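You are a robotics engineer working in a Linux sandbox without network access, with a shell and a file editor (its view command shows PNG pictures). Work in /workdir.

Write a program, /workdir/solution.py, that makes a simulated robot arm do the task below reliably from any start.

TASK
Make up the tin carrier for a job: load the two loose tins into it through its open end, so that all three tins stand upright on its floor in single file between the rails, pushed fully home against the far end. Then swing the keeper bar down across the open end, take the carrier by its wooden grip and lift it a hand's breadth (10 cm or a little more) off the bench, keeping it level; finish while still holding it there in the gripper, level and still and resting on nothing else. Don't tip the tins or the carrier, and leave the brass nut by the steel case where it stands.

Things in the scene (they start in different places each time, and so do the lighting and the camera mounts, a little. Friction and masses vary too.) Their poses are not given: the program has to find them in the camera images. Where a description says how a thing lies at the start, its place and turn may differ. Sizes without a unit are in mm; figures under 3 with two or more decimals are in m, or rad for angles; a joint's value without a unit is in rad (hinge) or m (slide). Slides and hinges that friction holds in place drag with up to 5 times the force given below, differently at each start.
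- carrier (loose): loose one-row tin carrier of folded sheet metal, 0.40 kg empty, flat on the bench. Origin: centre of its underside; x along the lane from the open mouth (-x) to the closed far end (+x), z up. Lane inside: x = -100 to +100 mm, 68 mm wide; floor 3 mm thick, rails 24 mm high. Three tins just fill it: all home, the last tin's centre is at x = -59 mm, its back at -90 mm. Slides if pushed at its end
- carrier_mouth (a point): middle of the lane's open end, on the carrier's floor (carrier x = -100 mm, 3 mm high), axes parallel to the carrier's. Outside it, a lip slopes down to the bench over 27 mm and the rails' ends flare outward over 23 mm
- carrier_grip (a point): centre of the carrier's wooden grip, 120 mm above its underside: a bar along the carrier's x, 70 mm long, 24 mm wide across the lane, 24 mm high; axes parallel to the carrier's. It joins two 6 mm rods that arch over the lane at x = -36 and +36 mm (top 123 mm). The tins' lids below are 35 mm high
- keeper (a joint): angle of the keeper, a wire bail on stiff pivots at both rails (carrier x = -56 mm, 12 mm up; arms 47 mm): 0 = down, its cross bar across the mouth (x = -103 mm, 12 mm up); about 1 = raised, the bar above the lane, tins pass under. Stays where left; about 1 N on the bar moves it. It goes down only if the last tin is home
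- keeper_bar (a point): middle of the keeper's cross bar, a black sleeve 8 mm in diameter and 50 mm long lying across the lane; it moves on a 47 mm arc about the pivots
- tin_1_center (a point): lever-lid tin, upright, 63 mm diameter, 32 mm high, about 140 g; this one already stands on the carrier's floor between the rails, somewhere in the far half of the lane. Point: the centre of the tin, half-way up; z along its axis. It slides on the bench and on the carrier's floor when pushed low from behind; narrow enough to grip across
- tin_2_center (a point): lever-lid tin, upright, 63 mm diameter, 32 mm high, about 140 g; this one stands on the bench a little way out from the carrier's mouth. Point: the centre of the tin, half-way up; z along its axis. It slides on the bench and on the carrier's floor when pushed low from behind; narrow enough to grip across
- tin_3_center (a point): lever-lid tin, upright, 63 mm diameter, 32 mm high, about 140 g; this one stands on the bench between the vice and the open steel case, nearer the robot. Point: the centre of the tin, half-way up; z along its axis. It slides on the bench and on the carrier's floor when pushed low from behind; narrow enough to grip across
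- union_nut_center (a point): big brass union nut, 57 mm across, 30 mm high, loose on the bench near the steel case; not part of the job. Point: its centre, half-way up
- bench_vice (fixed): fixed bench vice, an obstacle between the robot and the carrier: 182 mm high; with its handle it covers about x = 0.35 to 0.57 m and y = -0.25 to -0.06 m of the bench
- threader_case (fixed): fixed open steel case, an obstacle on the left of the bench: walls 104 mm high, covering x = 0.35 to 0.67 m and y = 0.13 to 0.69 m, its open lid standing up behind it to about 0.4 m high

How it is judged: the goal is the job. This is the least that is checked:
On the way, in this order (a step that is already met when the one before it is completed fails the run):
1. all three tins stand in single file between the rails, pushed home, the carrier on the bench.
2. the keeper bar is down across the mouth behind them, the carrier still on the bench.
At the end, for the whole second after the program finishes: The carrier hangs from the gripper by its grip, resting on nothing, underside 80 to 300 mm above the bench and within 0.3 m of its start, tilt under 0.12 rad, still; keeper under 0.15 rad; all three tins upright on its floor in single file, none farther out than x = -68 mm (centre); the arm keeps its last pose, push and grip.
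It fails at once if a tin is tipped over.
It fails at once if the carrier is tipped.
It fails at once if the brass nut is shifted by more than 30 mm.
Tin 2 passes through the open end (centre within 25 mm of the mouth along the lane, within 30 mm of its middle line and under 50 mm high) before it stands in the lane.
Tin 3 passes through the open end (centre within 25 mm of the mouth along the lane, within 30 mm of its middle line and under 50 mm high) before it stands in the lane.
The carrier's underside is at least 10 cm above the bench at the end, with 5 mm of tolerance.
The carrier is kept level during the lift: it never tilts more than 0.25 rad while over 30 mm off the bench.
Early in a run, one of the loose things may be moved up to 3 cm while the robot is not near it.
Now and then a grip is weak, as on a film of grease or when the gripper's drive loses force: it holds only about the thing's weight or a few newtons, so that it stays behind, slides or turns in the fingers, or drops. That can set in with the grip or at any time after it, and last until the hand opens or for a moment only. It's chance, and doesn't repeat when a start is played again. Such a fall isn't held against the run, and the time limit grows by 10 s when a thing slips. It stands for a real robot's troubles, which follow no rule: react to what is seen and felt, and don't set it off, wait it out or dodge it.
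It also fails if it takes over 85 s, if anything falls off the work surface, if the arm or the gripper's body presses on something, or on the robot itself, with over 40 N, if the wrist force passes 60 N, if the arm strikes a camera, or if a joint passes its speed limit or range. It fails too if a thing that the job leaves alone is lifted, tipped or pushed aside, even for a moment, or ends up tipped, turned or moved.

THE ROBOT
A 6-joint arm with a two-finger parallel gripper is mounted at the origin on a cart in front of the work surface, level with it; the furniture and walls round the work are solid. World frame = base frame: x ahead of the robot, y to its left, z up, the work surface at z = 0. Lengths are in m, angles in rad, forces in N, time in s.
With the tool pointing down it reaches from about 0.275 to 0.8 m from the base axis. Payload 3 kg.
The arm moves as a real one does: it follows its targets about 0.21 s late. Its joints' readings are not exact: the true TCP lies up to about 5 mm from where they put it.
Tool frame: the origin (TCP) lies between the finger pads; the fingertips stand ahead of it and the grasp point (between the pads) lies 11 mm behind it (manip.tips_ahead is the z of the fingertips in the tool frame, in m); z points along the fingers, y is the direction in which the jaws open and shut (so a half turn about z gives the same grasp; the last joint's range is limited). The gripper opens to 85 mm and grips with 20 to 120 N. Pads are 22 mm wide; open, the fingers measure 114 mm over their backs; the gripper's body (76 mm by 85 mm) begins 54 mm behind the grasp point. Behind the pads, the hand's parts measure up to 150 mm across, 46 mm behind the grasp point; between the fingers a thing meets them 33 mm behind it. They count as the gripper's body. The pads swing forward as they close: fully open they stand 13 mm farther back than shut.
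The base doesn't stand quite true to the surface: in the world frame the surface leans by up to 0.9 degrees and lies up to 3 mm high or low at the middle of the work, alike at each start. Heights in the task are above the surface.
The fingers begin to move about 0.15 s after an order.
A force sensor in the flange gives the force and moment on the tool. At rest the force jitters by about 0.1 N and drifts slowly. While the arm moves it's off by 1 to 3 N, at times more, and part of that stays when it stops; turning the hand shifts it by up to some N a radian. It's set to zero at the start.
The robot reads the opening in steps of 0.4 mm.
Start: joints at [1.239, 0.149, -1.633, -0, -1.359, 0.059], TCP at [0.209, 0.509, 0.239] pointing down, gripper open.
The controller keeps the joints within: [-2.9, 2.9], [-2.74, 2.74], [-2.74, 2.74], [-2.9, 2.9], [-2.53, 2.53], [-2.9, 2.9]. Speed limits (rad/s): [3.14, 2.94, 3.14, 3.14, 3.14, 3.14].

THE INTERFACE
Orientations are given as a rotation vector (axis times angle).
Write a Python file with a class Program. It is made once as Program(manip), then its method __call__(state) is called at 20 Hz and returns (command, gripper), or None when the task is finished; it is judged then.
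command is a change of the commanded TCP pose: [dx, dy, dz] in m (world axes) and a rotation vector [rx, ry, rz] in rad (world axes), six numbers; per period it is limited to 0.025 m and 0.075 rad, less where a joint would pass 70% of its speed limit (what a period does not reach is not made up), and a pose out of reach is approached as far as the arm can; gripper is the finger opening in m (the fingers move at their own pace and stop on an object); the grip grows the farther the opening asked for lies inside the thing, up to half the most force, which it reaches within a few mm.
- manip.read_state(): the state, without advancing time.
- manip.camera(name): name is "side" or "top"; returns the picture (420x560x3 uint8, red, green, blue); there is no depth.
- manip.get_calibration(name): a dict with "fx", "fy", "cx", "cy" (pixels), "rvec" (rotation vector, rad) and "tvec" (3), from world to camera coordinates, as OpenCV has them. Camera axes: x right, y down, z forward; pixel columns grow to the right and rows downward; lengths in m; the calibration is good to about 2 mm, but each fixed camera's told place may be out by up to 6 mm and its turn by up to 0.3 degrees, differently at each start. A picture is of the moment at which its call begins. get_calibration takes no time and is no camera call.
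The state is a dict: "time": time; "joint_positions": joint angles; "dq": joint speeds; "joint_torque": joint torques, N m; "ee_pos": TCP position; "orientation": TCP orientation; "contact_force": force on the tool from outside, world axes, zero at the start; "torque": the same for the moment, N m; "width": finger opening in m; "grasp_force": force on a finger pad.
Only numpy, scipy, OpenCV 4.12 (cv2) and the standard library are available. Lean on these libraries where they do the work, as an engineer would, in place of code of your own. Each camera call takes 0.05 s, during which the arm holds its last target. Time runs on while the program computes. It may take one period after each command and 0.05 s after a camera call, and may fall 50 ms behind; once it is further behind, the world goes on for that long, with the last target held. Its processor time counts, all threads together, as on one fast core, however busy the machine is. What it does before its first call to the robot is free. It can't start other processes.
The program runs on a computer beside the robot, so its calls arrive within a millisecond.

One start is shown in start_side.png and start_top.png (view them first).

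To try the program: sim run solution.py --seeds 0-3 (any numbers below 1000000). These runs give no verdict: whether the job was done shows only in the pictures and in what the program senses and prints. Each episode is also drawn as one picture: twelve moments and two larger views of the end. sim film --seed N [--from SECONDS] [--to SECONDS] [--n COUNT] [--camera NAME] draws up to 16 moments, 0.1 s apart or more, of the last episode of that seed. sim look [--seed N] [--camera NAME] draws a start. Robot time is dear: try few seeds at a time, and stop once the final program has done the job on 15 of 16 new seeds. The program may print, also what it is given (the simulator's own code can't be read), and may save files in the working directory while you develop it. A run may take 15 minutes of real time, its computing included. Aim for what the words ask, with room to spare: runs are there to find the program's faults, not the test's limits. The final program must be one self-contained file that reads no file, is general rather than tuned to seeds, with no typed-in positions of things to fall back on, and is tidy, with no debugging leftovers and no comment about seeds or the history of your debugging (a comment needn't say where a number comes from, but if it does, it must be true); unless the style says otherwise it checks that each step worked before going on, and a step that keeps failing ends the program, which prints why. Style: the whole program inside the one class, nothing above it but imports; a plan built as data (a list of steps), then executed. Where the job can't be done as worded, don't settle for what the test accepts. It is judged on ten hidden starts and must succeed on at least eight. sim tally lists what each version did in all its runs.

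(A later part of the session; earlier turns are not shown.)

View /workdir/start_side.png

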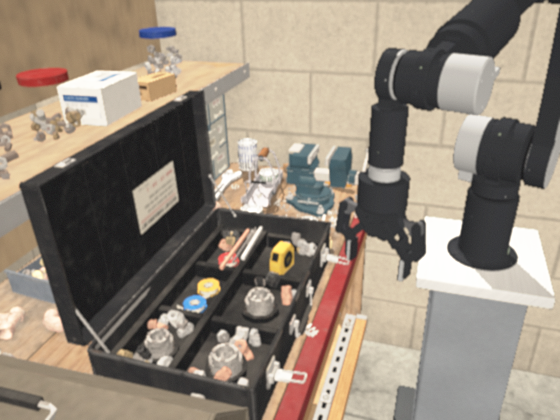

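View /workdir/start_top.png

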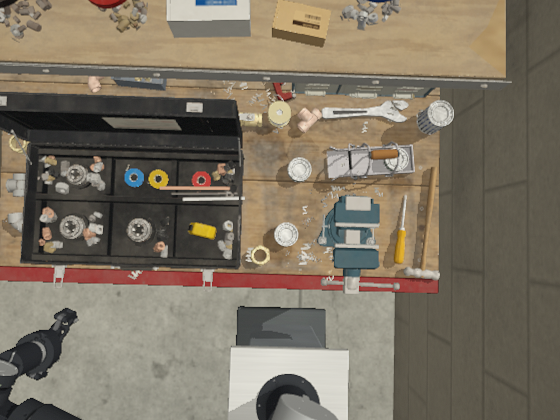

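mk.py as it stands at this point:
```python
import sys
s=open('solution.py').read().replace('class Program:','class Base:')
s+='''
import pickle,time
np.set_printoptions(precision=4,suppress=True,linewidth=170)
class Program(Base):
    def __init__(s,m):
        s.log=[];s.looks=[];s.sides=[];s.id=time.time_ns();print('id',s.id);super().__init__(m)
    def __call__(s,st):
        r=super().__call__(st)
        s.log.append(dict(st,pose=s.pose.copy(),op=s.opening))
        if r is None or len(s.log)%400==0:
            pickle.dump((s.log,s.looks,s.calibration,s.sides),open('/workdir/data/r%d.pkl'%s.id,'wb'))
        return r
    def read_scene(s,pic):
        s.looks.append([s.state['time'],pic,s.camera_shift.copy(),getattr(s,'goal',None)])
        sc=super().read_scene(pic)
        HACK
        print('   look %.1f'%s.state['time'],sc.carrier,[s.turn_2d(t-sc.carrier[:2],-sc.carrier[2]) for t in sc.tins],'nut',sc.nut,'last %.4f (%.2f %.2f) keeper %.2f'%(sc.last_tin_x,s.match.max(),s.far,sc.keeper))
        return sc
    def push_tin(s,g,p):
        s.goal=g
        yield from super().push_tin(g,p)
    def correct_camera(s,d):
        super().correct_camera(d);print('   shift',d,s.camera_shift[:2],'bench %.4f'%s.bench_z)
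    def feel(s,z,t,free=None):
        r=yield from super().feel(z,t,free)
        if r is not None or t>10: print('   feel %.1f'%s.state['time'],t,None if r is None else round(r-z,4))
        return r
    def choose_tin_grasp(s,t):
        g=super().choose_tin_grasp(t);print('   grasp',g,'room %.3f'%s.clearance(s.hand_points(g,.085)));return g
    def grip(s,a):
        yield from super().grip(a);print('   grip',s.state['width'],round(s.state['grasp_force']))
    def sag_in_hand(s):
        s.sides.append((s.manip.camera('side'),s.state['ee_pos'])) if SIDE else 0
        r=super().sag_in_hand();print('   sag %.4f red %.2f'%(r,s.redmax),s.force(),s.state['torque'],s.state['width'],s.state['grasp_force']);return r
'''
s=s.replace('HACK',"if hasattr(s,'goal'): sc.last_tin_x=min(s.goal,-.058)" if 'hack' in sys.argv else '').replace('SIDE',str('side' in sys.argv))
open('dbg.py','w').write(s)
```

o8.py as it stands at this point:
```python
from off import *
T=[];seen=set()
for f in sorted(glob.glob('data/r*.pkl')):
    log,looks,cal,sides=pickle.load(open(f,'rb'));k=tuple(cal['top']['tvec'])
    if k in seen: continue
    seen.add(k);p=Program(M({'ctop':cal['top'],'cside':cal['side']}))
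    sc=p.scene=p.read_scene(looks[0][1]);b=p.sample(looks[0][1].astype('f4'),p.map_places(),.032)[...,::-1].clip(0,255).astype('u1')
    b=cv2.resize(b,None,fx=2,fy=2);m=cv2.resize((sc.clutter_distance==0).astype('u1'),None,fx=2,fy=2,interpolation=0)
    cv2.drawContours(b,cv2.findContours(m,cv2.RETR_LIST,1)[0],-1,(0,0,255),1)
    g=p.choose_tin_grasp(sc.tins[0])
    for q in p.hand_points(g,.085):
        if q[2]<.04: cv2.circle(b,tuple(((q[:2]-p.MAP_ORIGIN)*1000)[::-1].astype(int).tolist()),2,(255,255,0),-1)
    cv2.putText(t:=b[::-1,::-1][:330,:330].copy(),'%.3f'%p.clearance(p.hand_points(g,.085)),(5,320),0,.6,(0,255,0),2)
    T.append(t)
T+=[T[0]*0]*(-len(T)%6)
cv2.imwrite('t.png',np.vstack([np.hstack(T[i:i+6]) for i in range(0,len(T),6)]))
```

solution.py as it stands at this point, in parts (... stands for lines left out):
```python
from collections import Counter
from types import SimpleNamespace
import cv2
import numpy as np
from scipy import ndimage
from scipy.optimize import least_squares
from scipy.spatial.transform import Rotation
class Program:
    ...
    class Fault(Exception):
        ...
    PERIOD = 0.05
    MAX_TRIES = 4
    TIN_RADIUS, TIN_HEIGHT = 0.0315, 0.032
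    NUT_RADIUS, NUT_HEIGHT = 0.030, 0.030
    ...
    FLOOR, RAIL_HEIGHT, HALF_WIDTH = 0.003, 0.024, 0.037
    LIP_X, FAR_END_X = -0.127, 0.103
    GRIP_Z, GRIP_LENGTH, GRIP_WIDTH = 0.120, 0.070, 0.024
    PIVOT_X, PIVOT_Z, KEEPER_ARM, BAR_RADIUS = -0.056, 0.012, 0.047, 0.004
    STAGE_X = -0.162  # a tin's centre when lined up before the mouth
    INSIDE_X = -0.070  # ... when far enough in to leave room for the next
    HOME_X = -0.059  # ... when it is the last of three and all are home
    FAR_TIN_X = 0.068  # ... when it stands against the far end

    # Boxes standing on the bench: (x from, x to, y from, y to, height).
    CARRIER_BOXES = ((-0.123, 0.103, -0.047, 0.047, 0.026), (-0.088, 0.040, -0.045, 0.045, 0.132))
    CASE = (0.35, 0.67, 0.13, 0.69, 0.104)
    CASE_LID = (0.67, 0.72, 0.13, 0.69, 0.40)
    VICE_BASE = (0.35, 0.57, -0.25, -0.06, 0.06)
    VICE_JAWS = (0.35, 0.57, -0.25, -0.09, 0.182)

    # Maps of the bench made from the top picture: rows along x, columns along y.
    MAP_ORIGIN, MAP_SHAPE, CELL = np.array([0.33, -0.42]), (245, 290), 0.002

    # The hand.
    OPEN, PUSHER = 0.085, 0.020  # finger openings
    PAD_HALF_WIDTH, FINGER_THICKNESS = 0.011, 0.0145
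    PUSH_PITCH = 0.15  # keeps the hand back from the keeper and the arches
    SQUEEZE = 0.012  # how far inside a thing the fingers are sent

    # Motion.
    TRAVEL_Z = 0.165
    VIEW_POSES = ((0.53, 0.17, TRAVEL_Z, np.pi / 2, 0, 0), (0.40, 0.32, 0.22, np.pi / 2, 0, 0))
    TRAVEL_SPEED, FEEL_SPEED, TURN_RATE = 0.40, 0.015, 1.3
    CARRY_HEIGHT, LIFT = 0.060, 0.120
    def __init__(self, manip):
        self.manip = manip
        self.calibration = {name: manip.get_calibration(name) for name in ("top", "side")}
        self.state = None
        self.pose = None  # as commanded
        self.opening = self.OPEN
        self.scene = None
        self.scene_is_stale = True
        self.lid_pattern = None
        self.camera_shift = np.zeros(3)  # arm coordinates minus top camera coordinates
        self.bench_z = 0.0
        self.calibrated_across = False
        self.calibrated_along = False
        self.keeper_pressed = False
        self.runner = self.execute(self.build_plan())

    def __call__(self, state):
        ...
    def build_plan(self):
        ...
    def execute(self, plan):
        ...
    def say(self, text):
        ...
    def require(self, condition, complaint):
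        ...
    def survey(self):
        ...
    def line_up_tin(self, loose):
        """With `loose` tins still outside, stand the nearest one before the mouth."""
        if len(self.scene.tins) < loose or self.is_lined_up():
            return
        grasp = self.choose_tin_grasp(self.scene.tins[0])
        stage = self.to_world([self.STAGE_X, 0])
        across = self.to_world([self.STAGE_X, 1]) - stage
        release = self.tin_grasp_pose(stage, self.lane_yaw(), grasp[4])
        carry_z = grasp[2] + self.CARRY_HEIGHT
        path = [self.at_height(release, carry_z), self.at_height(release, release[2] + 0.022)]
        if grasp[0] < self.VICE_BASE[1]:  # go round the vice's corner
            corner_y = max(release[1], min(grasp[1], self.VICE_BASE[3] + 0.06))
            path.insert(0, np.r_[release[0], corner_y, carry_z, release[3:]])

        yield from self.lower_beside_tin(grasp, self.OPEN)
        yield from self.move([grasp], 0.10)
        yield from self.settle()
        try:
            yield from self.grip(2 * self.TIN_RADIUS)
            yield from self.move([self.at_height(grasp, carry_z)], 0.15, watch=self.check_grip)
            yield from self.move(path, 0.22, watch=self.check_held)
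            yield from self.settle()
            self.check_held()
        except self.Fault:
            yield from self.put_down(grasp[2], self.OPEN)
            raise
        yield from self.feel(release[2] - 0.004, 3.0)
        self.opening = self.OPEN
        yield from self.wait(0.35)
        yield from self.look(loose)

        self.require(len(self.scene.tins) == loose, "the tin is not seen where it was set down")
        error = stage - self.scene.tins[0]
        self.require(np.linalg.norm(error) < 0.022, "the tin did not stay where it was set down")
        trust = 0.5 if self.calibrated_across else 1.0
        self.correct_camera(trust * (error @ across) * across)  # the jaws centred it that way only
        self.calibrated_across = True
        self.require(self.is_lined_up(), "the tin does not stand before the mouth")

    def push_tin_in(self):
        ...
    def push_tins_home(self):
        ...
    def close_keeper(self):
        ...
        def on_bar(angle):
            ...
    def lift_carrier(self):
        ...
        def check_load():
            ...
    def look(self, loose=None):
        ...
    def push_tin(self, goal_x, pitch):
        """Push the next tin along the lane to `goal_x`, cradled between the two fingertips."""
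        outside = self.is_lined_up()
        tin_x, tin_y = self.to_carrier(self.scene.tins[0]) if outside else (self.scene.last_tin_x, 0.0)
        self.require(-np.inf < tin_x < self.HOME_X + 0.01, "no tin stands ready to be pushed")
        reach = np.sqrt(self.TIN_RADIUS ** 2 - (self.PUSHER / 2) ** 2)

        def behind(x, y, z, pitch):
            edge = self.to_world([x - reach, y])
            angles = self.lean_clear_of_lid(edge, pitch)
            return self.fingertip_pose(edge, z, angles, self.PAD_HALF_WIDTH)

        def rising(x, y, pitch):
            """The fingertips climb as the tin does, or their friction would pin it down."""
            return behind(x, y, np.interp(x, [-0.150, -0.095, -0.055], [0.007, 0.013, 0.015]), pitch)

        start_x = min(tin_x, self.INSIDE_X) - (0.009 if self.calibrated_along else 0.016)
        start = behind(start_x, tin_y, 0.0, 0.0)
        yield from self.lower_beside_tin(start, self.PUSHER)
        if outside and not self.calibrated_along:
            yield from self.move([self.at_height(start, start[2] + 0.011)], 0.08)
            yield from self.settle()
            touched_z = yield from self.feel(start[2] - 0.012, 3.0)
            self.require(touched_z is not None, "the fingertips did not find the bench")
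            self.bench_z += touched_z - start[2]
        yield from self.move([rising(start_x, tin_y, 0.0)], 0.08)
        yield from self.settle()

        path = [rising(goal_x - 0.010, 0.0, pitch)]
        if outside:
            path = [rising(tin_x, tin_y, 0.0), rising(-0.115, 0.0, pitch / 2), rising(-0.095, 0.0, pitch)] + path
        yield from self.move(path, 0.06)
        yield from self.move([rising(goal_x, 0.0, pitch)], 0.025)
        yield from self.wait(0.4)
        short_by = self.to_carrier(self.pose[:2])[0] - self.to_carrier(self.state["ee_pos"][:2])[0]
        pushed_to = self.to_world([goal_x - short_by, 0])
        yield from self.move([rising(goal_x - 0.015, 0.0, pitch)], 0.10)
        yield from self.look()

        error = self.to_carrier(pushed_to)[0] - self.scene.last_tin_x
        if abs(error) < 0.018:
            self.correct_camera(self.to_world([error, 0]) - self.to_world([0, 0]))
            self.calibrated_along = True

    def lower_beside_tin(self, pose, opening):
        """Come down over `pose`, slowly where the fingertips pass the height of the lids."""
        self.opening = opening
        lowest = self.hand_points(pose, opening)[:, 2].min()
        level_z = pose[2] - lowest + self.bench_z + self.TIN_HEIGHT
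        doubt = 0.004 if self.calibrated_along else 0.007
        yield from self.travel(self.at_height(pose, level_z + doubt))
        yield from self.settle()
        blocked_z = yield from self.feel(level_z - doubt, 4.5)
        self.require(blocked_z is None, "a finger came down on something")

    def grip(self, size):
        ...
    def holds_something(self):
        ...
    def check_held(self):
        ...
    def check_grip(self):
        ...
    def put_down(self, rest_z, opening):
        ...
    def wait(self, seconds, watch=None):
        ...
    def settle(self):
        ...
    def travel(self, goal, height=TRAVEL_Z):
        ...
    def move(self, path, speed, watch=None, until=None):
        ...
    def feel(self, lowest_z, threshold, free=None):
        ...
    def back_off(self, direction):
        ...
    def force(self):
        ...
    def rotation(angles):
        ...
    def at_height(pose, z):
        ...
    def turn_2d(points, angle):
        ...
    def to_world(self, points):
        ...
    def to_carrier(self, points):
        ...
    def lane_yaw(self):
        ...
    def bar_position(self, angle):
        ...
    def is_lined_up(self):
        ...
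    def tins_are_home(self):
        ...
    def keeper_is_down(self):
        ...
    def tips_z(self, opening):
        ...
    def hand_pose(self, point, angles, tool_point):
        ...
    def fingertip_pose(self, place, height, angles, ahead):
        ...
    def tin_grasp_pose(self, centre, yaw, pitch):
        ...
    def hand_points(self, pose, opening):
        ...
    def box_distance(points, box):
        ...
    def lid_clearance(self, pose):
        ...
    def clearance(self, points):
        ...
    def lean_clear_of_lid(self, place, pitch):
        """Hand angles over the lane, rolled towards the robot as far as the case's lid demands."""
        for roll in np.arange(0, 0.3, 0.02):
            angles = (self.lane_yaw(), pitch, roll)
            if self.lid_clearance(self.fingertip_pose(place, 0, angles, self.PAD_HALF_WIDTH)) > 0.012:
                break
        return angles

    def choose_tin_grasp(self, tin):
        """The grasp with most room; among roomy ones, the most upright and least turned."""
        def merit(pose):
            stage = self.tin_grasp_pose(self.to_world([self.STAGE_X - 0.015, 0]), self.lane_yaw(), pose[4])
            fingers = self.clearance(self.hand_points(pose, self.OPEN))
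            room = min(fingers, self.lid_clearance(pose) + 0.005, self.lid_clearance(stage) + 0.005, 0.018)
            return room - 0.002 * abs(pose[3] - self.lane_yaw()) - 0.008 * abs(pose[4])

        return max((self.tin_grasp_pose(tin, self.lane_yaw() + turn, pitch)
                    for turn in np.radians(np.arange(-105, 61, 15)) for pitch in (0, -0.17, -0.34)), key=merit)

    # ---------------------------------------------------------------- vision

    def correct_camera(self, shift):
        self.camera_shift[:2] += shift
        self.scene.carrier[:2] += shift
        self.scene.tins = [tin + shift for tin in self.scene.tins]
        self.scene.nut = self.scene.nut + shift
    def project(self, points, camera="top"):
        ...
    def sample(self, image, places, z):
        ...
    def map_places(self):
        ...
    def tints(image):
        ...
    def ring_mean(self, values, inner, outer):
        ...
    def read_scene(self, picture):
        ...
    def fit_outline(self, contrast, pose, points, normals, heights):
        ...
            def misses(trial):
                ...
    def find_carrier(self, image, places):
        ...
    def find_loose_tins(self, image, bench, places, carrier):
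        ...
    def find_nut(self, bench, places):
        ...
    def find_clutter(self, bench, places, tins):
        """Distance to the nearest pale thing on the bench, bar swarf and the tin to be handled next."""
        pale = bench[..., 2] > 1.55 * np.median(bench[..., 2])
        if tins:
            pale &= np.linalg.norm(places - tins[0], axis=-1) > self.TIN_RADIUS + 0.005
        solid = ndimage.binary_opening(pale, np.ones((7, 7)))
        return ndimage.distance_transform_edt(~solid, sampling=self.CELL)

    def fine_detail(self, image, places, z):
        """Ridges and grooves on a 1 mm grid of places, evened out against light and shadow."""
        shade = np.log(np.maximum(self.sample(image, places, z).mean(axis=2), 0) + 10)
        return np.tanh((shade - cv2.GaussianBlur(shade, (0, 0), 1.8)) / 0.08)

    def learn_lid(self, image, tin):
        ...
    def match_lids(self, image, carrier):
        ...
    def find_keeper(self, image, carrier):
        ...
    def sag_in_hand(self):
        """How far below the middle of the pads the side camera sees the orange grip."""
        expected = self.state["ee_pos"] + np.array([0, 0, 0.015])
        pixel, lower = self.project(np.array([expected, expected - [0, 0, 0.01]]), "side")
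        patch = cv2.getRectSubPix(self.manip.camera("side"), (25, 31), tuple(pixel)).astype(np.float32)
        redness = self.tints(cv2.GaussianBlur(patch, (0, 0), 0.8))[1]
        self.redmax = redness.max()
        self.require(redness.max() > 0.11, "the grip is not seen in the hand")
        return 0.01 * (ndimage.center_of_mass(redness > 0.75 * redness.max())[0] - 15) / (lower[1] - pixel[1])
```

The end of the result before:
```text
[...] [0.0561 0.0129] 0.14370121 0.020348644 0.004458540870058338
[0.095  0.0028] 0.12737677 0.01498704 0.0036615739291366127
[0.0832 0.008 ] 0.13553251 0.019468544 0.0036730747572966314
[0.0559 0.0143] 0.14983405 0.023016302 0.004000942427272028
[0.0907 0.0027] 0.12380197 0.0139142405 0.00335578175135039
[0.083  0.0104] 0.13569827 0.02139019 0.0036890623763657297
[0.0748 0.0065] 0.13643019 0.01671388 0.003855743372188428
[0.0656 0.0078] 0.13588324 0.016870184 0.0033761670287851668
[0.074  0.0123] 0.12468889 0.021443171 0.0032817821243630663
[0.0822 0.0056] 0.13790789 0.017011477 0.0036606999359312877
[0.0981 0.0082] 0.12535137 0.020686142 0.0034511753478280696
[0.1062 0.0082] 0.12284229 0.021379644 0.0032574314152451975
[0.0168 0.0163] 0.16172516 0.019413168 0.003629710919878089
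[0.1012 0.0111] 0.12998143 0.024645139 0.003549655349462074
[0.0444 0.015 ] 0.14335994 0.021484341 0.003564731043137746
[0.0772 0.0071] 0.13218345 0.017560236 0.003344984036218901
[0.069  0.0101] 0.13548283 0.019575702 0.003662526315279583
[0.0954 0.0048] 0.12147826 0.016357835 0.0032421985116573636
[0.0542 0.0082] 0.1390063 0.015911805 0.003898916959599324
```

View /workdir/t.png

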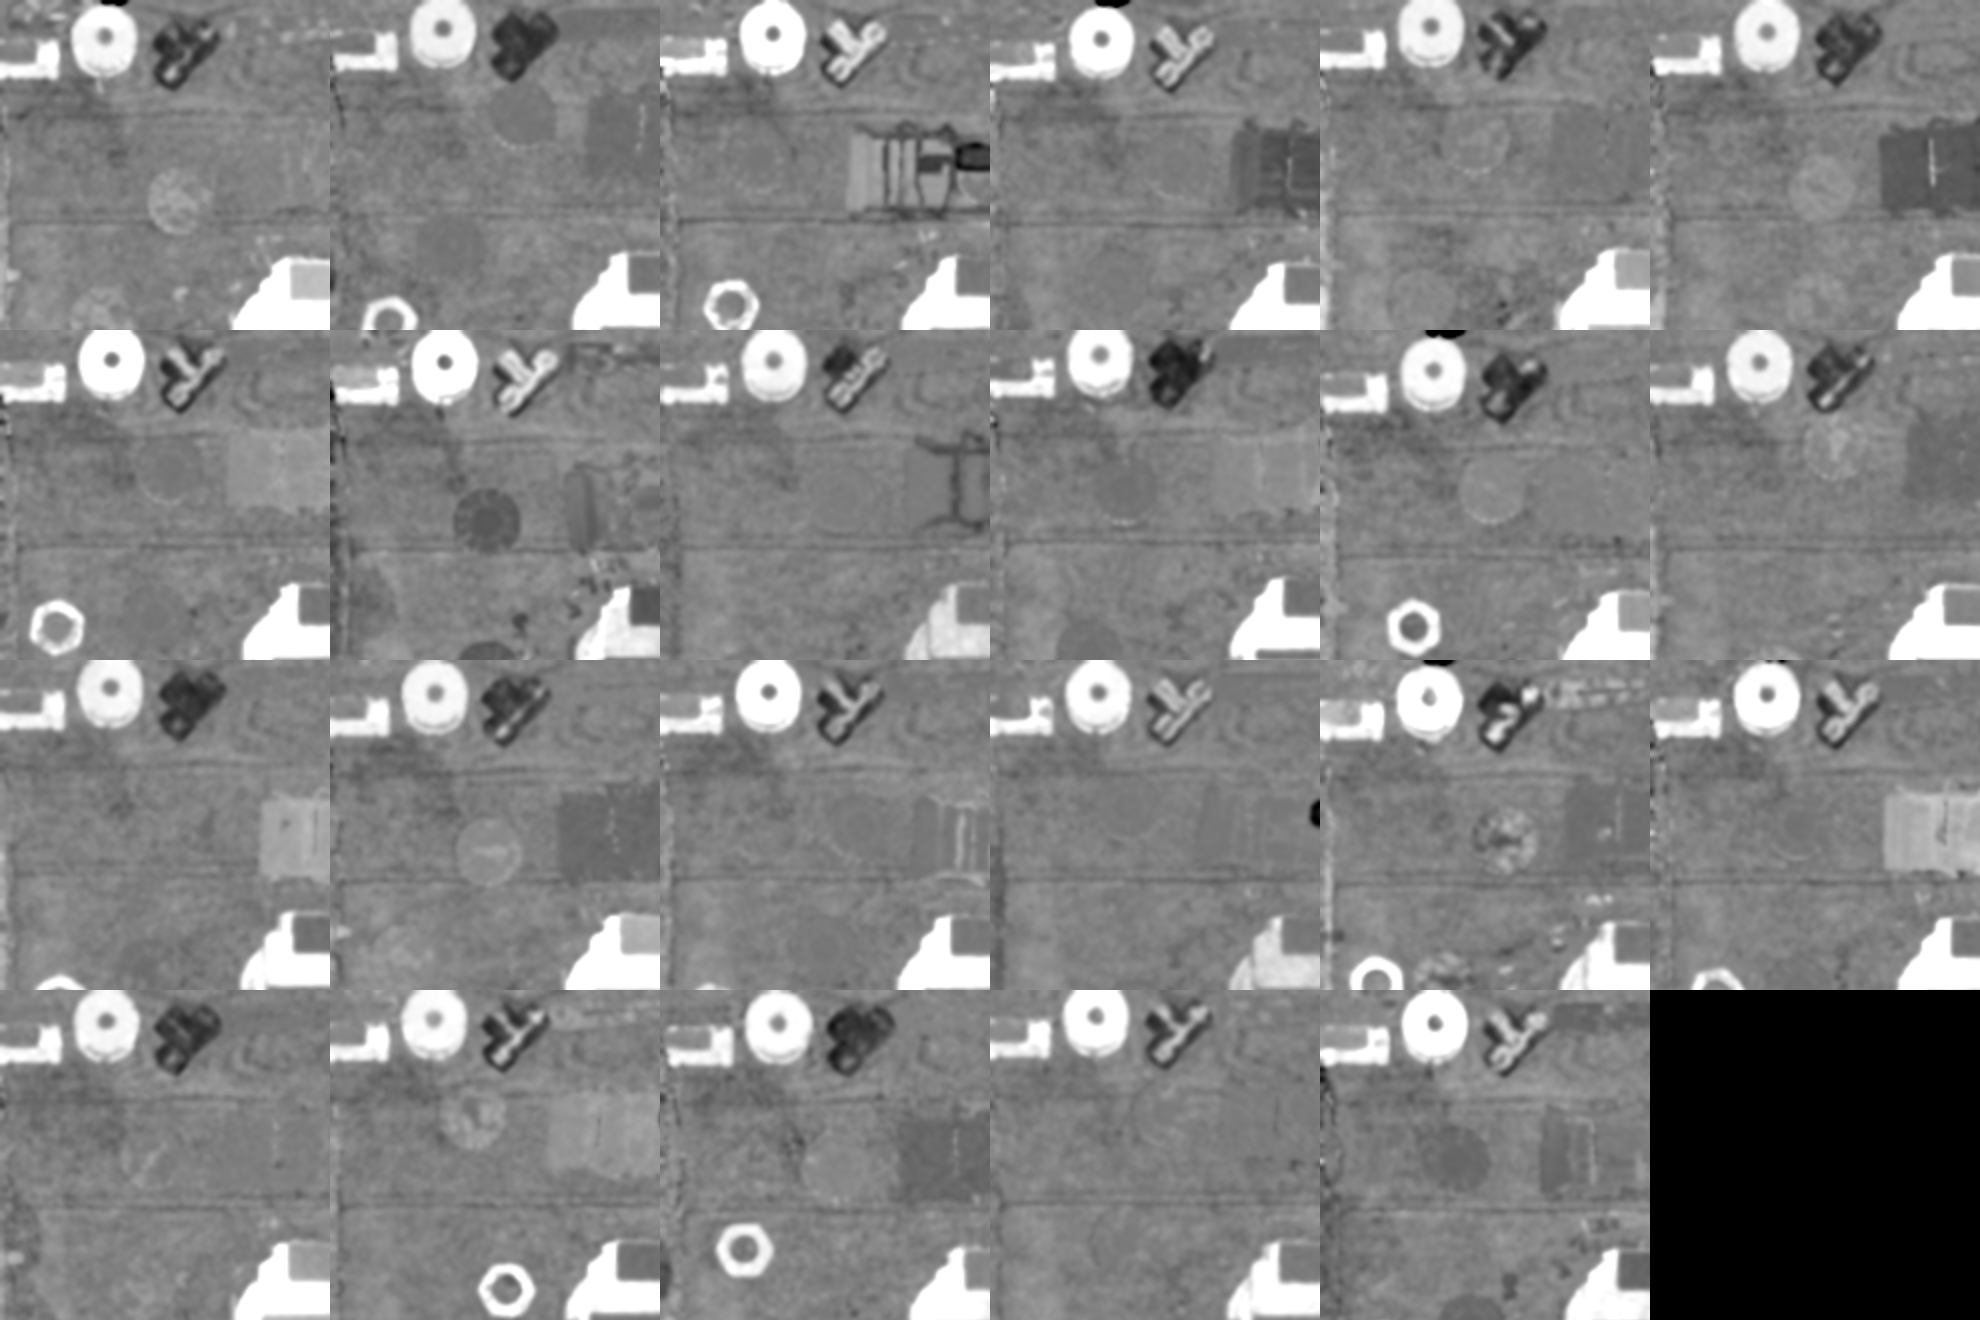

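```bash
cd /workdir; python3 - <<'E'
s=open('solution.py').read()
def rep(a,b):
    global s
    assert s.count(a)==1,(a,s.count(a)); s=s.replace(a,b)
def between(a,b,new):
    global s
    i=s.index(a);j=s.index(b,i);s=s[:i]+new+s[j:]
between('        """Distance to the nearest pale','    def fine_detail','''        """Distance to the nearest thing paler than the wood or of another hue, bar swarf and the next tin."""
        x, y = np.moveaxis(places, -1, 0)
        mostly_wood = (x > self.CASE[0]) & (y > self.VICE_BASE[3]) & (y < self.CASE[2])
        smooth = cv2.GaussianBlur(bench, (0, 0), 1.0)
        blue, greenness = smooth[..., 2], self.tints(smooth)[2]
        odd = (blue > 1.27 * np.median(blue[mostly_wood])) | (
            np.abs(greenness - np.median(greenness[mostly_wood])) > 0.016)
        if tins:
            odd &= np.linalg.norm(places - tins[0], axis=-1) > self.TIN_RADIUS + 0.005
        solid = ndimage.binary_opening(ndimage.binary_closing(odd), np.ones((7, 7)))
        solid = ndimage.binary_dilation(solid, iterations=4, mask=ndimage.binary_dilation(odd))
        return ndimage.distance_transform_edt(~solid, sampling=self.CELL)

''')
between("    def choose_tin_grasp","    # ---------------------------------------------------------------- vision",'''    def choose_tin_grasp(self, tin, stage):
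        """Hand poses to take the tin and to set it down: the roomiest, then the most upright and least turned."""
        def best(centre, turns, pitch, opening, avoid=()):
            options = []
            for turn in np.radians(turns):
                pose = self.tin_grasp_pose(centre, self.lane_yaw() + turn, pitch)
                room = min(self.clearance(self.hand_points(pose, opening)), self.lid_clearance(pose) + 0.005, 0.018)
                blocked = any(abs(np.sin(pose[3] - yaw)) < 0.4 for yaw in avoid)
                options.append((room - 0.002 * abs(turn) - 0.004 * abs(pitch) - 0.01 * blocked, pose))
            return max(options, key=lambda option: option[0])

        pairs = [(best(tin, range(-105, 61, 15), pitch, self.OPEN, self.blocked_yaws),
                  best(stage, range(-40, 41, 10), pitch, self.RELEASE)) for pitch in (0, -0.17, -0.34)]
        take, leave = max(pairs, key=lambda pair: pair[0][0] + pair[1][0])
        return take[1], leave[1]

''')
rep("OPEN, PUSHER = 0.085, 0.020","OPEN, RELEASE, PUSHER = 0.085, 0.077, 0.020")
rep("        self.keeper_pressed = False\n","        self.blocked_yaws = []  # tried in vain on the tin being handled\n        self.keeper_pressed = False\n")
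between("        grasp = self.choose_tin_grasp(self.scene","        carry_z =",'''        stage = self.to_world([self.STAGE_X, 0])
        grasp, release = self.choose_tin_grasp(self.scene.tins[0], stage)
''')
rep("release[2] + 0.022","release[2] + 0.026")
rep('''        yield from self.lower_beside_tin(grasp, self.OPEN)
        yield from self.move([grasp], 0.10)
''','''        self.blocked_yaws.append(grasp[3])
        yield from self.lower_beside_tin(grasp, self.OPEN, grasp[2])
        self.blocked_yaws.clear()
''')
rep("self.put_down(grasp[2], self.OPEN)","self.put_down(grasp[2], self.RELEASE)")
rep("        self.opening = self.OPEN\n        yield from self.wait(0.35)","        self.opening = self.RELEASE\n        yield from self.wait(0.35)")
rep('''        trust = 0.5 if self.calibrated_across else 1.0
        self.correct_camera(trust * (error @ across) * across)  # the jaws centred it that way only
''','''        trust = 0.6 if self.calibrated_across else 1.0
        jaw_axis = self.turn_2d([0, 1], release[3])  # the jaws centred the tin this way only
        self.correct_camera(trust * (error @ jaw_axis) * jaw_axis)
''')
rep('''opening):
        """Come down over `pose`, slowly where the fingertips pass the height of the lids."""''','''opening, lowest_z=None):
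        """Come down over `pose`, feeling the way past the height of the lids and on to `lowest_z`."""''')
rep("self.feel(level_z - doubt, 4.5)","self.feel(level_z - doubt if lowest_z is None else lowest_z, 4.5)")
rep('''        self.redmax = redness.max()
        self.require(redness.max() > 0.11, "the grip is not seen in the hand")
        return 0.01 * (ndimage.center_of_mass(redness > 0.75 * redness.max())[0] - 15)''','''        self.redmax = redness.max() - np.median(redness)
        self.require(redness.max() > np.median(redness) + 0.03, "the grip is not seen in the hand")
        blobs = ndimage.label(redness > 0.75 * redness.max())[0]
        row = ndimage.center_of_mass(blobs == blobs.flat[redness.argmax()])[0]
        return 0.01 * (row - 15)''')
open('solution.py','w').write(s)
s=open('mk.py').read()
s=s.replace("def choose_tin_grasp(s,t)","def choose_tin_grasp(s,t,u)").replace("g=super().choose_tin_grasp(t);print('   grasp',g,'room %.3f'%s.clearance(s.hand_points(g,.085)));return g","g,r=super().choose_tin_grasp(t,u);print('   grasp',g,'room %.3f'%s.clearance(s.hand_points(g,.085)),'rel %.2f %.3f'%(r[3]-s.lane_yaw(),s.clearance(s.hand_points(r,.077))));return g,r")
open('mk.py','w').write(s)
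s=open('o8.py').read()
s=s.replace("g=p.choose_tin_grasp(sc.tins[0])","g,r=p.choose_tin_grasp(sc.tins[0],p.to_world([-.162,0]))\n    for q in p.hand_points(r,.077):\n        if q[2]<.04: cv2.circle(b,tuple(((q[:2]-p.MAP_ORIGIN)*1000)[::-1].astype(int).tolist()),2,(255,0,255),-1)")
s=s.replace("'%.3f'%p.clearance(p.hand_points(g,.085))","'%.3f %.3f p%.2f lid %.3f'%(p.clearance(p.hand_points(g,.085)),p.clearance(p.hand_points(r,.077)),g[4],min(p.lid_clearance(g),p.lid_clearance(r)))")
open('o8.py','w').write(s)
E
python3 o8.py
```

View /workdir/t.png

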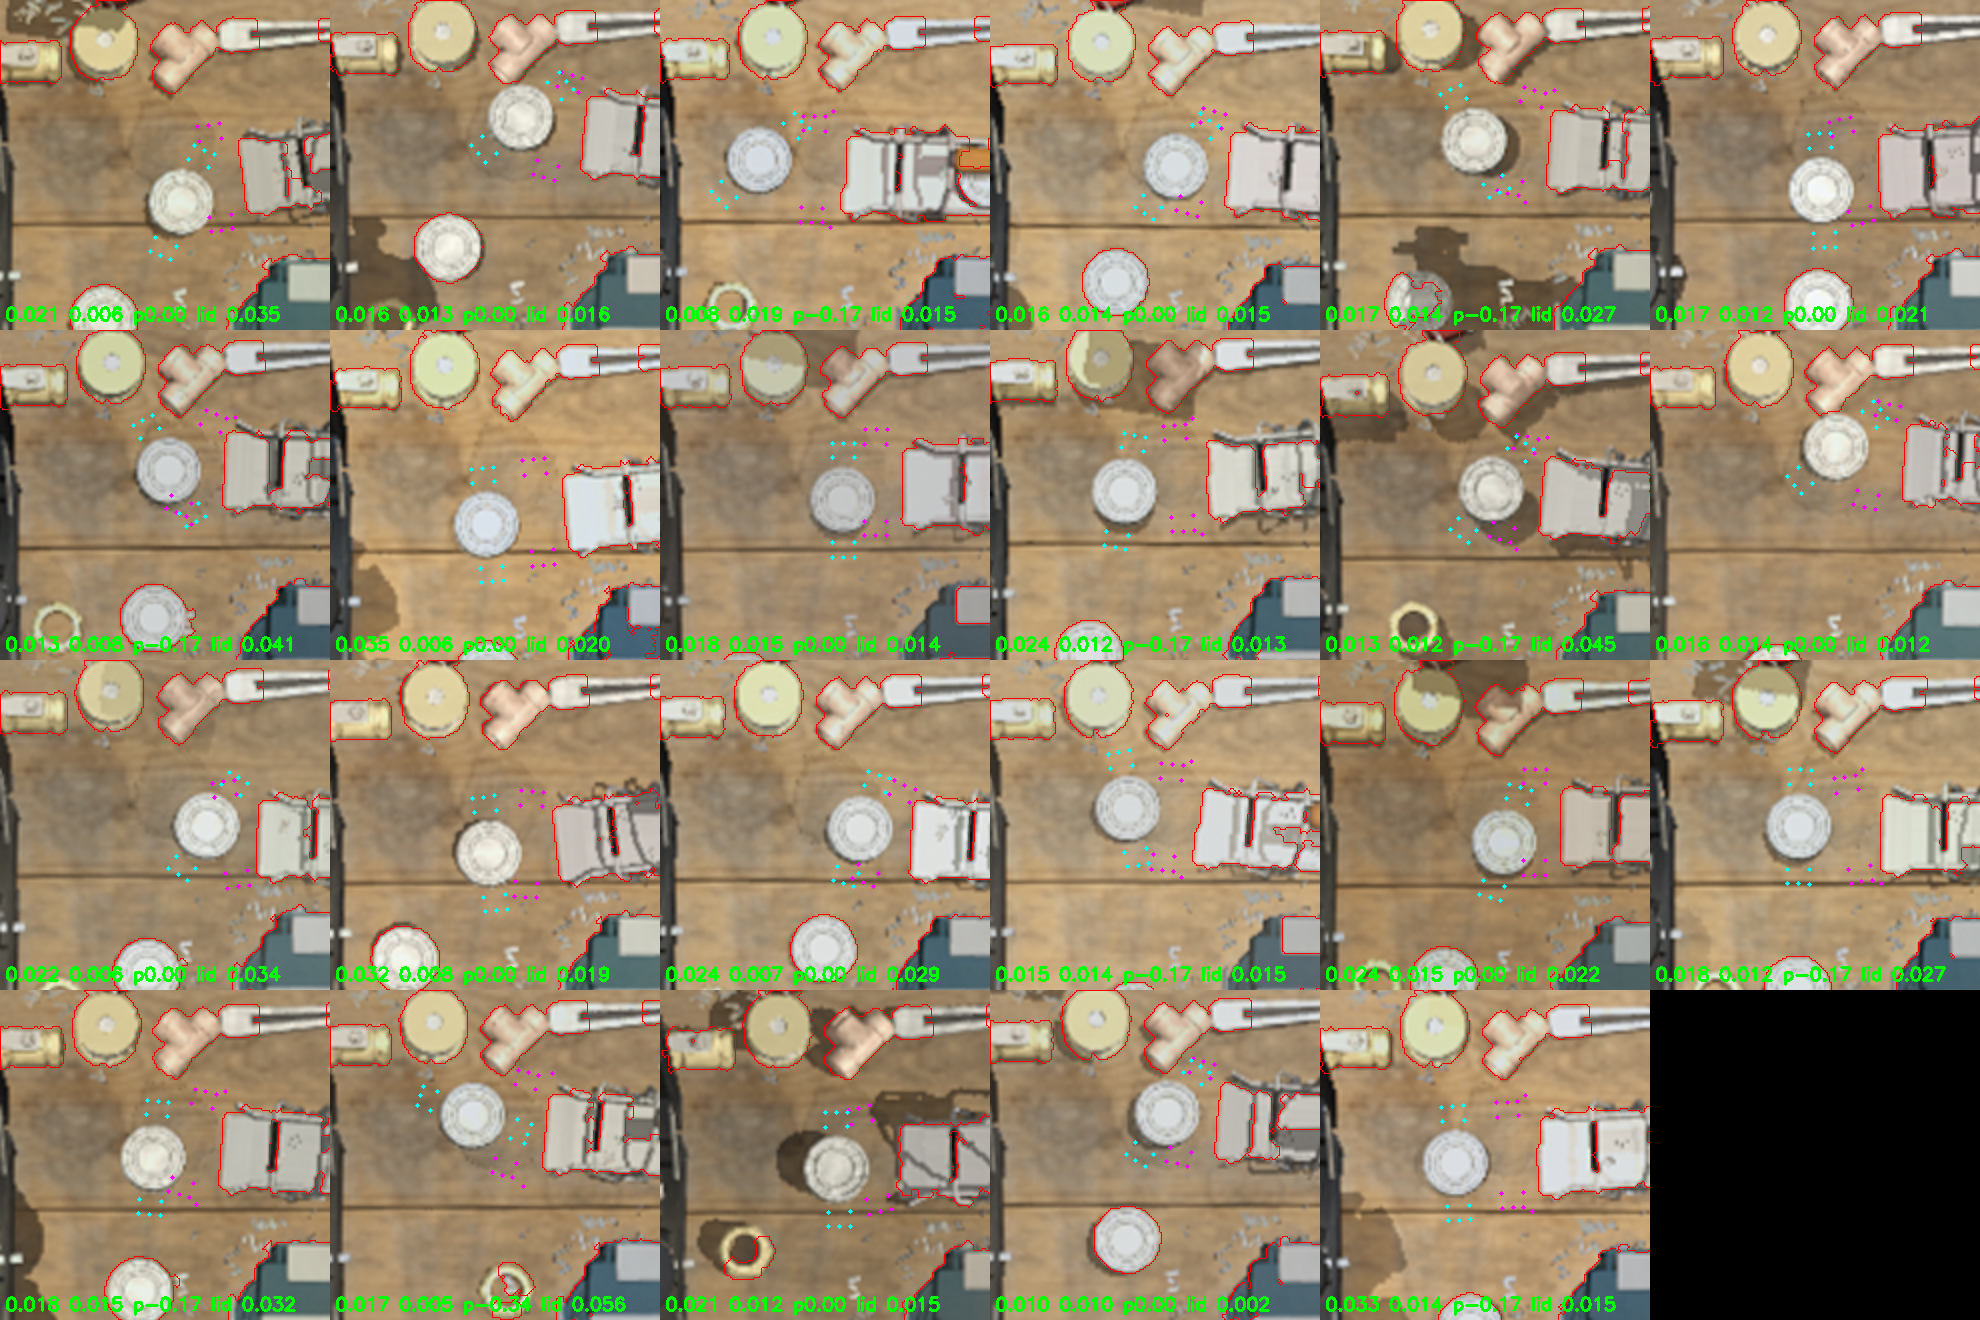

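```bash
cd /workdir; python3 - <<'E'
s=open('solution.py').read()
def rep(a,b):
    global s
    assert s.count(a)==1,(a,s.count(a)); s=s.replace(a,b)
def between(a,b,new):
    global s
    i=s.index(a);j=s.index(b,i);s=s[:i]+new+s[j:]
rep("    CARRIER_BOXES = ((-0.123, 0.103, -0.047, 0.047, 0.026), (-0.088, 0.040, -0.045, 0.045, 0.132))\n",
'''    CARRIER_BOXES = ((-0.123, 0.103, -0.047, 0.047, 0.026),  # tray
                     (-0.090, -0.050, -0.045, 0.045, 0.060),  # raised keeper
                     (-0.040, 0.040, -0.045, 0.045, 0.132))  # arches and grip
''')
rep("-0.06, 0.06)","-0.06, 0.05)")
rep('''self.lid_clearance(pose) + 0.005, 0.018)
''','''0.018)
                room -= 3 * max(0.015 - self.lid_clearance(pose), 0)  # the force sensor would not feel that knock
''')
rep('''opening, lowest_z=None):
        """Come down over `pose`, feeling the way past the height of the lids and on to `lowest_z`."""''','''opening):
        """Come down to `pose`, feeling the way from the height of the lids on."""''')
rep('''        doubt = 0.004 if self.calibrated_along else 0.007
        yield from self.travel(self.at_height(pose, level_z + doubt))''','''        yield from self.travel(self.at_height(pose, level_z + (0.004 if self.calibrated_along else 0.007)))''')
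rep("self.feel(level_z - doubt if lowest_z is None else lowest_z, 4.5)","self.feel(pose[2], 4.5)")
rep("self.lower_beside_tin(grasp, self.OPEN, grasp[2])","self.lower_beside_tin(grasp, self.OPEN)")
between("        start = behind(start_x","        yield from self.move([rising(start_x",'''        if outside and not self.calibrated_along:
            on_bench = behind(start_x, tin_y, 0.0, 0.0)
            yield from self.lower_beside_tin(on_bench + [0, 0, 0.011, 0, 0, 0], self.PUSHER)
            touched_z = yield from self.feel(on_bench[2] - 0.012, 3.0)
            self.require(touched_z is not None, "the fingertips did not find the bench")
            self.bench_z += touched_z - on_bench[2]
        else:
            yield from self.lower_beside_tin(rising(start_x, tin_y, 0.0), self.PUSHER)
''')
open('solution.py','w').write(s)
E
sed -i 's/^    T.append(t)/    T.append(t);print(np.round([p.clearance(p.hand_points(g,.085)),p.clearance(p.hand_points(r,.077)),g[3]-p.lane_yaw(),r[3]-p.lane_yaw(),g[4],min(p.lid_clearance(g),p.lid_clearance(r))],3))/' o8.py; python3 o8.py; python3 mk.py; sim run dbg.py --seeds 10 ; sim run dbg.py --seeds 19-21
```

```text
[ 0.026  0.012 -0.262 -0.175  0.     0.035]
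[ 0.016  0.013 -0.785 -0.175  0.     0.016]
[ 0.02   0.017  0.     0.    -0.34   0.034]
[ 0.018  0.018 -0.262  0.    -0.17   0.063]
[ 0.017  0.014  0.524 -0.175 -0.17   0.027]
[0.017 0.017 0.    0.    0.    0.021]
[ 0.013  0.008  0.524 -0.349 -0.17   0.041]
[0.036 0.011 0.    0.    0.    0.02 ]
[ 0.021  0.016 -0.262  0.    -0.17   0.061]
[ 0.025  0.012  0.     0.    -0.34   0.069]
[ 0.013  0.012 -0.524 -0.175 -0.17   0.045]
[ 0.015  0.015 -0.785 -0.175 -0.17   0.047]
[ 0.018  0.012  0.    -0.175  0.     0.034]
[ 0.035  0.013  0.    -0.175  0.     0.019]
[ 0.028  0.013 -0.262 -0.175  0.     0.029]
[ 0.015  0.014  0.262  0.    -0.17   0.015]
[0.022 0.017 0.    0.    0.    0.022]
[ 0.018  0.015  0.     0.    -0.17   0.027]
[ 0.018  0.015  0.    -0.175 -0.17   0.032]
[ 0.017  0.011 -1.833 -0.349 -0.34   0.056]
[0.025 0.017 0.    0.    0.    0.015]
[ 0.009  0.009 -0.524 -0.175 -0.17   0.047]
[ 0.03   0.017 -0.262  0.    -0.17   0.018]
seed 10: ran (55.83 s, 0.07 s of it while the program computed)
  peaks (forces smoothed over 0.04 s; joint_speed as a share of its limit): {'wrist_N': 25.59, 'joint_speed': 0.42}
  printed:
    id 1799219964011912029
       look 1.6 [ 0.684  -0.2288  4.6479] [array([-0.202 ,  0.0055]), array([-0.2495, -0.2301])] nut [ 0.396 -0.008] last -inf (0.19 0.13) keeper 1.00
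    [  1.6 s] survey the bench: done
       grasp [ 0.7035 -0.0267  0.0105  0.7209 -0.17    0.    ] room 0.015 rel -0.17 0.015
       grip 0.061778 62
       feel 9.8 3.0 0.0061
       look 11.6 [ 0.6839 -0.2294  4.6465] [array([-0.1607,  0.002 ]), array([-0.2306, -0.2225])] nut [ 0.396 -0.008] last -inf (0.20 0.12) keeper 0.99
       shift [-0.0024  0.0006] [-0.0024  0.0006] bench 0.0000
    [ 11.6 s] line up the first loose tin: done
       feel 16.5 3.0 0.0094
       look 21.9 [ 0.6815 -0.2282  4.6483] [array([-0.2304, -0.2221])] nut [ 0.394 -0.008] last -0.0690 (0.64 0.11) keeper 0.99
       shift [0.     0.0007] [-0.0024  0.0013] bench -0.0026
    [ 21.9 s] push the first loose tin in: done
       grasp [0.4747 0.0166 0.0059 0.9832 0.     0.    ] room 0.021 rel -0.17 0.015
       grip 0.06256 37
       feel 30.6 3.0 0.0045
       look 32.5 [ 0.6816 -0.2279  4.6476] [array([-0.16  , -0.0004])] nut [ 0.394 -0.006] last -0.0690 (0.64 0.11) keeper 0.99
       shift [-0.0001  0.    ] [-0.0024  0.0013] bench -0.0026
    [ 32.5 s] line up the last tin: done
       look 41.2 [ 0.6814 -0.2306  4.6507] [] nut [ 0.394 -0.006] last -0.0580 (0.53 0.58) keeper 1.00
       shift [-0.0001 -0.0012] [-0.0025  0.    ] bench -0.0026
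    [ 41.2 s] push the tins home: done
       feel 45.7 11.0 0.0052
       look 47.3 [ 0.6814 -0.2318  4.6486] [] nut [ 0.394 -0.008] last -0.0580 (0.68 0.59) keeper 0.08
    [ 47.3 s] close the keeper: done
       grip 0.02346 58
       sag 0.0009 red 0.10 [ 5.3463 -2.0915  9.7092] [-0.2208 -0.9056  0.2357] 0.02346 58.335288763046265
       sag -0.0002 red 0.11 [-0.5109 -0.8977 -9.0646] [-0.0607  0.0375 -0.0395] 0.02346 59.292765855789185
    [ 54.5 s] lift the carrier: done
seed 10 drawn, picture: /workdir/pics/film_38_10.png
1 run
seed 19: ran (56.15 s)
  peaks (forces smoothed over 0.04 s; joint_speed as a share of its limit): {'wrist_N': 21.72, 'joint_speed': 0.64}
  printed:
    id 1799220059867444831
       look 1.6 [ 0.6728 -0.1888  4.6337] [array([-0.2059,  0.0052]), array([-0.2055, -0.2489])] nut [ 0.518 -0.016] last -inf (0.26 0.12) keeper 0.96
    [  1.6 s] survey the bench: done
       grasp [ 0.6966  0.0152  0.0126 -0.3405 -0.34    0.    ] room 0.017 rel -0.35 0.011
       grip 0.061778 65
       feel 11.3 3.0 0.0062
       look 13.1 [ 0.6728 -0.1892  4.634 ] [array([-0.1633,  0.0053]), array([-0.2195, -0.2312])] nut [ 0.518 -0.016] last -inf (0.21 0.12) keeper 0.95
       shift [-0.0042  0.0019] [-0.0042  0.0019] bench 0.0000
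    [ 13.1 s] line up the first loose tin: done
       feel 18.0 3.0 0.0094
       look 23.2 [ 0.6686 -0.1869  4.6345] [array([-0.2193, -0.2311])] nut [ 0.514 -0.014] last -0.0760 (0.69 0.12) keeper 0.95
       shift [-0.0005 -0.0059] [-0.0046 -0.0041] bench -0.0026
    [ 23.2 s] push the first loose tin in: done
       grasp [ 0.4546  0.045   0.0079  1.7547 -0.17    0.    ] room 0.018 rel -0.17 0.010
       grip 0.061778 65
       feel 31.6 3.0 0.0048
       look 33.4 [ 0.6682 -0.1933  4.6325] [array([-0.1624,  0.0012])] nut [ 0.514 -0.02 ] last -0.0770 (0.68 0.10) keeper 0.94
       shift [-0.001   0.0003] [-0.0056 -0.0038] bench -0.0026
    [ 33.4 s] line up the last tin: done
       look 42.0 [ 0.6677 -0.1969  4.6318] [] nut [ 0.512 -0.02 ] last -0.0580 (0.49 0.71) keeper 0.95
       shift [-0.0001 -0.0007] [-0.0056 -0.0045] bench -0.0026
    [ 42.0 s] push the tins home: done
       feel 46.4 11.0 0.0049
       look 47.9 [ 0.668  -0.1977  4.6261] [] nut [ 0.512 -0.02 ] last -0.0580 (0.56 0.70) keeper 0.10
    [ 47.9 s] close the keeper: done
       grip 0.02346 59
       sag -0.0062 red 0.13 [ 2.6758  0.3006 -4.8874] [-0.2068 -0.7967  0.0185] 0.02346 58.881338238716125
       sag -0.0044 red 0.13 [ 0.339   0.4088 -8.7573] [ 0.0587  0.01   -0.0005] 0.02346 59.21548068523407
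    [ 54.8 s] lift the carrier: done
seed 20: ran (54.05 s, 0.1 s of it while the program computed)
  peaks (forces smoothed over 0.04 s; joint_speed as a share of its limit): {'wrist_N': 23.41, 'joint_speed': 0.35}
  printed:
    id 1799220059977413767
       look 1.6 [ 0.655  -0.2116  4.7432] [array([-0.194 , -0.0086]), array([-0.2535, -0.2132])] nut [0.558 0.076] last -inf (0.18 0.11) keeper 1.03
    [  1.6 s] survey the bench: done
       grasp [ 0.6404 -0.0179  0.0085  1.6016  0.      0.    ] room 0.025 rel 0.00 0.017
       grip 0.061778 64
       feel 9.3 3.0 0.0057
       look 11.1 [ 0.655  -0.2127  4.7432] [array([-0.1625,  0.0013]), array([-0.231, -0.215])] nut [0.558 0.076] last -inf (0.18 0.09) keeper 1.00
       shift [-0.0013 -0.    ] [-0.0013 -0.    ] bench 0.0000
    [ 11.1 s] line up the first loose tin: done
       feel 15.9 3.0 0.0101
       look 21.1 [ 0.6537 -0.2116  4.744 ] [array([-0.2299, -0.2148])] nut [0.556 0.076] last -0.0580 (0.52 0.12) keeper 1.02
       shift [-0.0004  0.0114] [-0.0016  0.0114] bench -0.0019
    [ 21.1 s] push the first loose tin in: done
       grasp [0.4313 0.0229 0.0066 1.6024 0.     0.    ] room 0.019 rel -0.17 0.019
       grip 0.061778 65
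       feel 29.4 3.0 0.0051
       look 31.2 [ 0.6534 -0.2014  4.7433] [array([-0.1623, -0.0007])] nut [0.556 0.088] last -0.0600 (0.52 0.13) keeper 1.00
       shift [ 0.0002 -0.    ] [-0.0014  0.0113] bench -0.0019
    [ 31.2 s] line up the last tin: done
       look 39.8 [ 0.6539 -0.2054  4.7434] [] nut [0.556 0.086] last -0.0590 (0.60 0.61) keeper 1.03
       shift [ 0.0001 -0.0018] [-0.0014  0.0096] bench -0.0019
    [ 39.8 s] push the tins home: done
       feel 44.2 11.0 0.0045
       look 45.7 [ 0.6537 -0.2073  4.7461] [] nut [0.556 0.084] last -0.0590 (0.75 0.64) keeper 0.09
    [ 45.7 s] close the keeper: done
       grip 0.02346 58
       sag -0.0145 red 0.13 [ 2.0046 -2.4668 13.3275] [-0.3246 -0.764   0.0011] 0.02346 58.125243186950684
       sag -0.0142 red 0.13 [-3.1311 -1.0287 -7.928 ] [-0.0759  0.0576 -0.0546] 0.02346 59.255892634391785
    [ 52.7 s] lift the carrier: done
seed 21: ran (63.5 s)
  peaks (forces smoothed over 0.04 s; joint_speed as a share of its limit): {'wrist_N': 25.48, 'joint_speed': 0.35}
  printed:
    id 1799220060080978376
       look 1.6 [ 0.6845 -0.2021  4.6329] [array([-0.1842, -0.0026]), array([-0.2146, -0.1325])] nut [0.458 0.064] last -inf (0.22 0.11) keeper 1.03
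    [  1.6 s] survey the bench: done
       grasp [ 0.6973 -0.0173  0.0105  0.9677 -0.17    0.    ] room 0.009 rel -0.17 0.009
       grip 0.061778 64
       feel 9.6 3.0 0.0059
       look 11.4 [ 0.6845 -0.2026  4.6333] [array([-0.1592,  0.0073]), array([-0.1911, -0.1148])] nut [0.458 0.064] last -inf (0.21 0.09) keeper 1.02
       shift [-0.0075  0.0019] [-0.0075  0.0019] bench 0.0000
    [ 11.4 s] line up the first loose tin: done
       feel 16.4 3.0 0.0094
       look 21.6 [ 0.6771 -0.2002  4.633 ] [array([-0.1906, -0.1149])] nut [0.45  0.066] last -0.0730 (0.78 0.11) keeper 1.04
       shift [-0.0003 -0.0033] [-0.0077 -0.0013] bench -0.0026
    [ 21.6 s] push the first loose tin in: done
       grasp [ 0.5775 -0.0031  0.0078  1.4914 -0.17    0.    ] room 0.018 rel -0.17 0.011
       grip 0.061778 65
       feel 28.9 4.0 0.0046
    [ 29.4 s] line up the last tin: the grip is weak
       look 30.6 [ 0.6768 -0.2034  4.633 ] [array([-0.1904, -0.114 ])] nut [0.45  0.062] last -0.0730 (0.80 0.11) keeper 1.04
       grasp [ 0.5782 -0.0045  0.0059  1.4914  0.      0.    ] room 0.028 rel -0.17 0.008
       grip 0.061778 65
       feel 38.4 3.0 0.0053
       look 40.2 [ 0.6767 -0.204   4.6338] [array([-0.1613,  0.0005])] nut [0.45  0.062] last -0.0730 (0.79 0.09) keeper 1.02
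       shift [-0.0003  0.0001] [-0.0081 -0.0012] bench -0.0026
    [ 40.2 s] line up the last tin: done
       look 49.0 [ 0.6757 -0.2079  4.636 ] [] nut [0.45  0.062] last -0.0580 (0.75 0.69) keeper 1.03
       shift [-0.     -0.0005] [-0.0081 -0.0017] bench -0.0026
    [ 49.0 s] push the tins home: done
       feel 53.5 11.0 0.0052
       look 55.0 [ 0.6757 -0.2084  4.6351] [] nut [0.45  0.062] last -0.0580 (0.94 0.69) keeper 0.11
    [ 55.0 s] close the keeper: done
       grip 0.02346 58
       sag -0.0023 red 0.14 [ 5.9693 -0.3329 13.6183] [-0.1858 -0.6659  0.2212] 0.02346 58.149420619010925
       sag -0.0022 red 0.13 [ 0.1521  0.5633 -7.8256] [-0.0993  0.0396 -0.0132] 0.02346 59.22397792339325
    [ 62.1 s] lift the carrier: done
seed 19 drawn, picture: /workdir/pics/film_41_19.png
seed 20 drawn, picture: /workdir/pics/film_41_20.png
seed 21 drawn, picture: /workdir/pics/film_41_21.png
3 run
```

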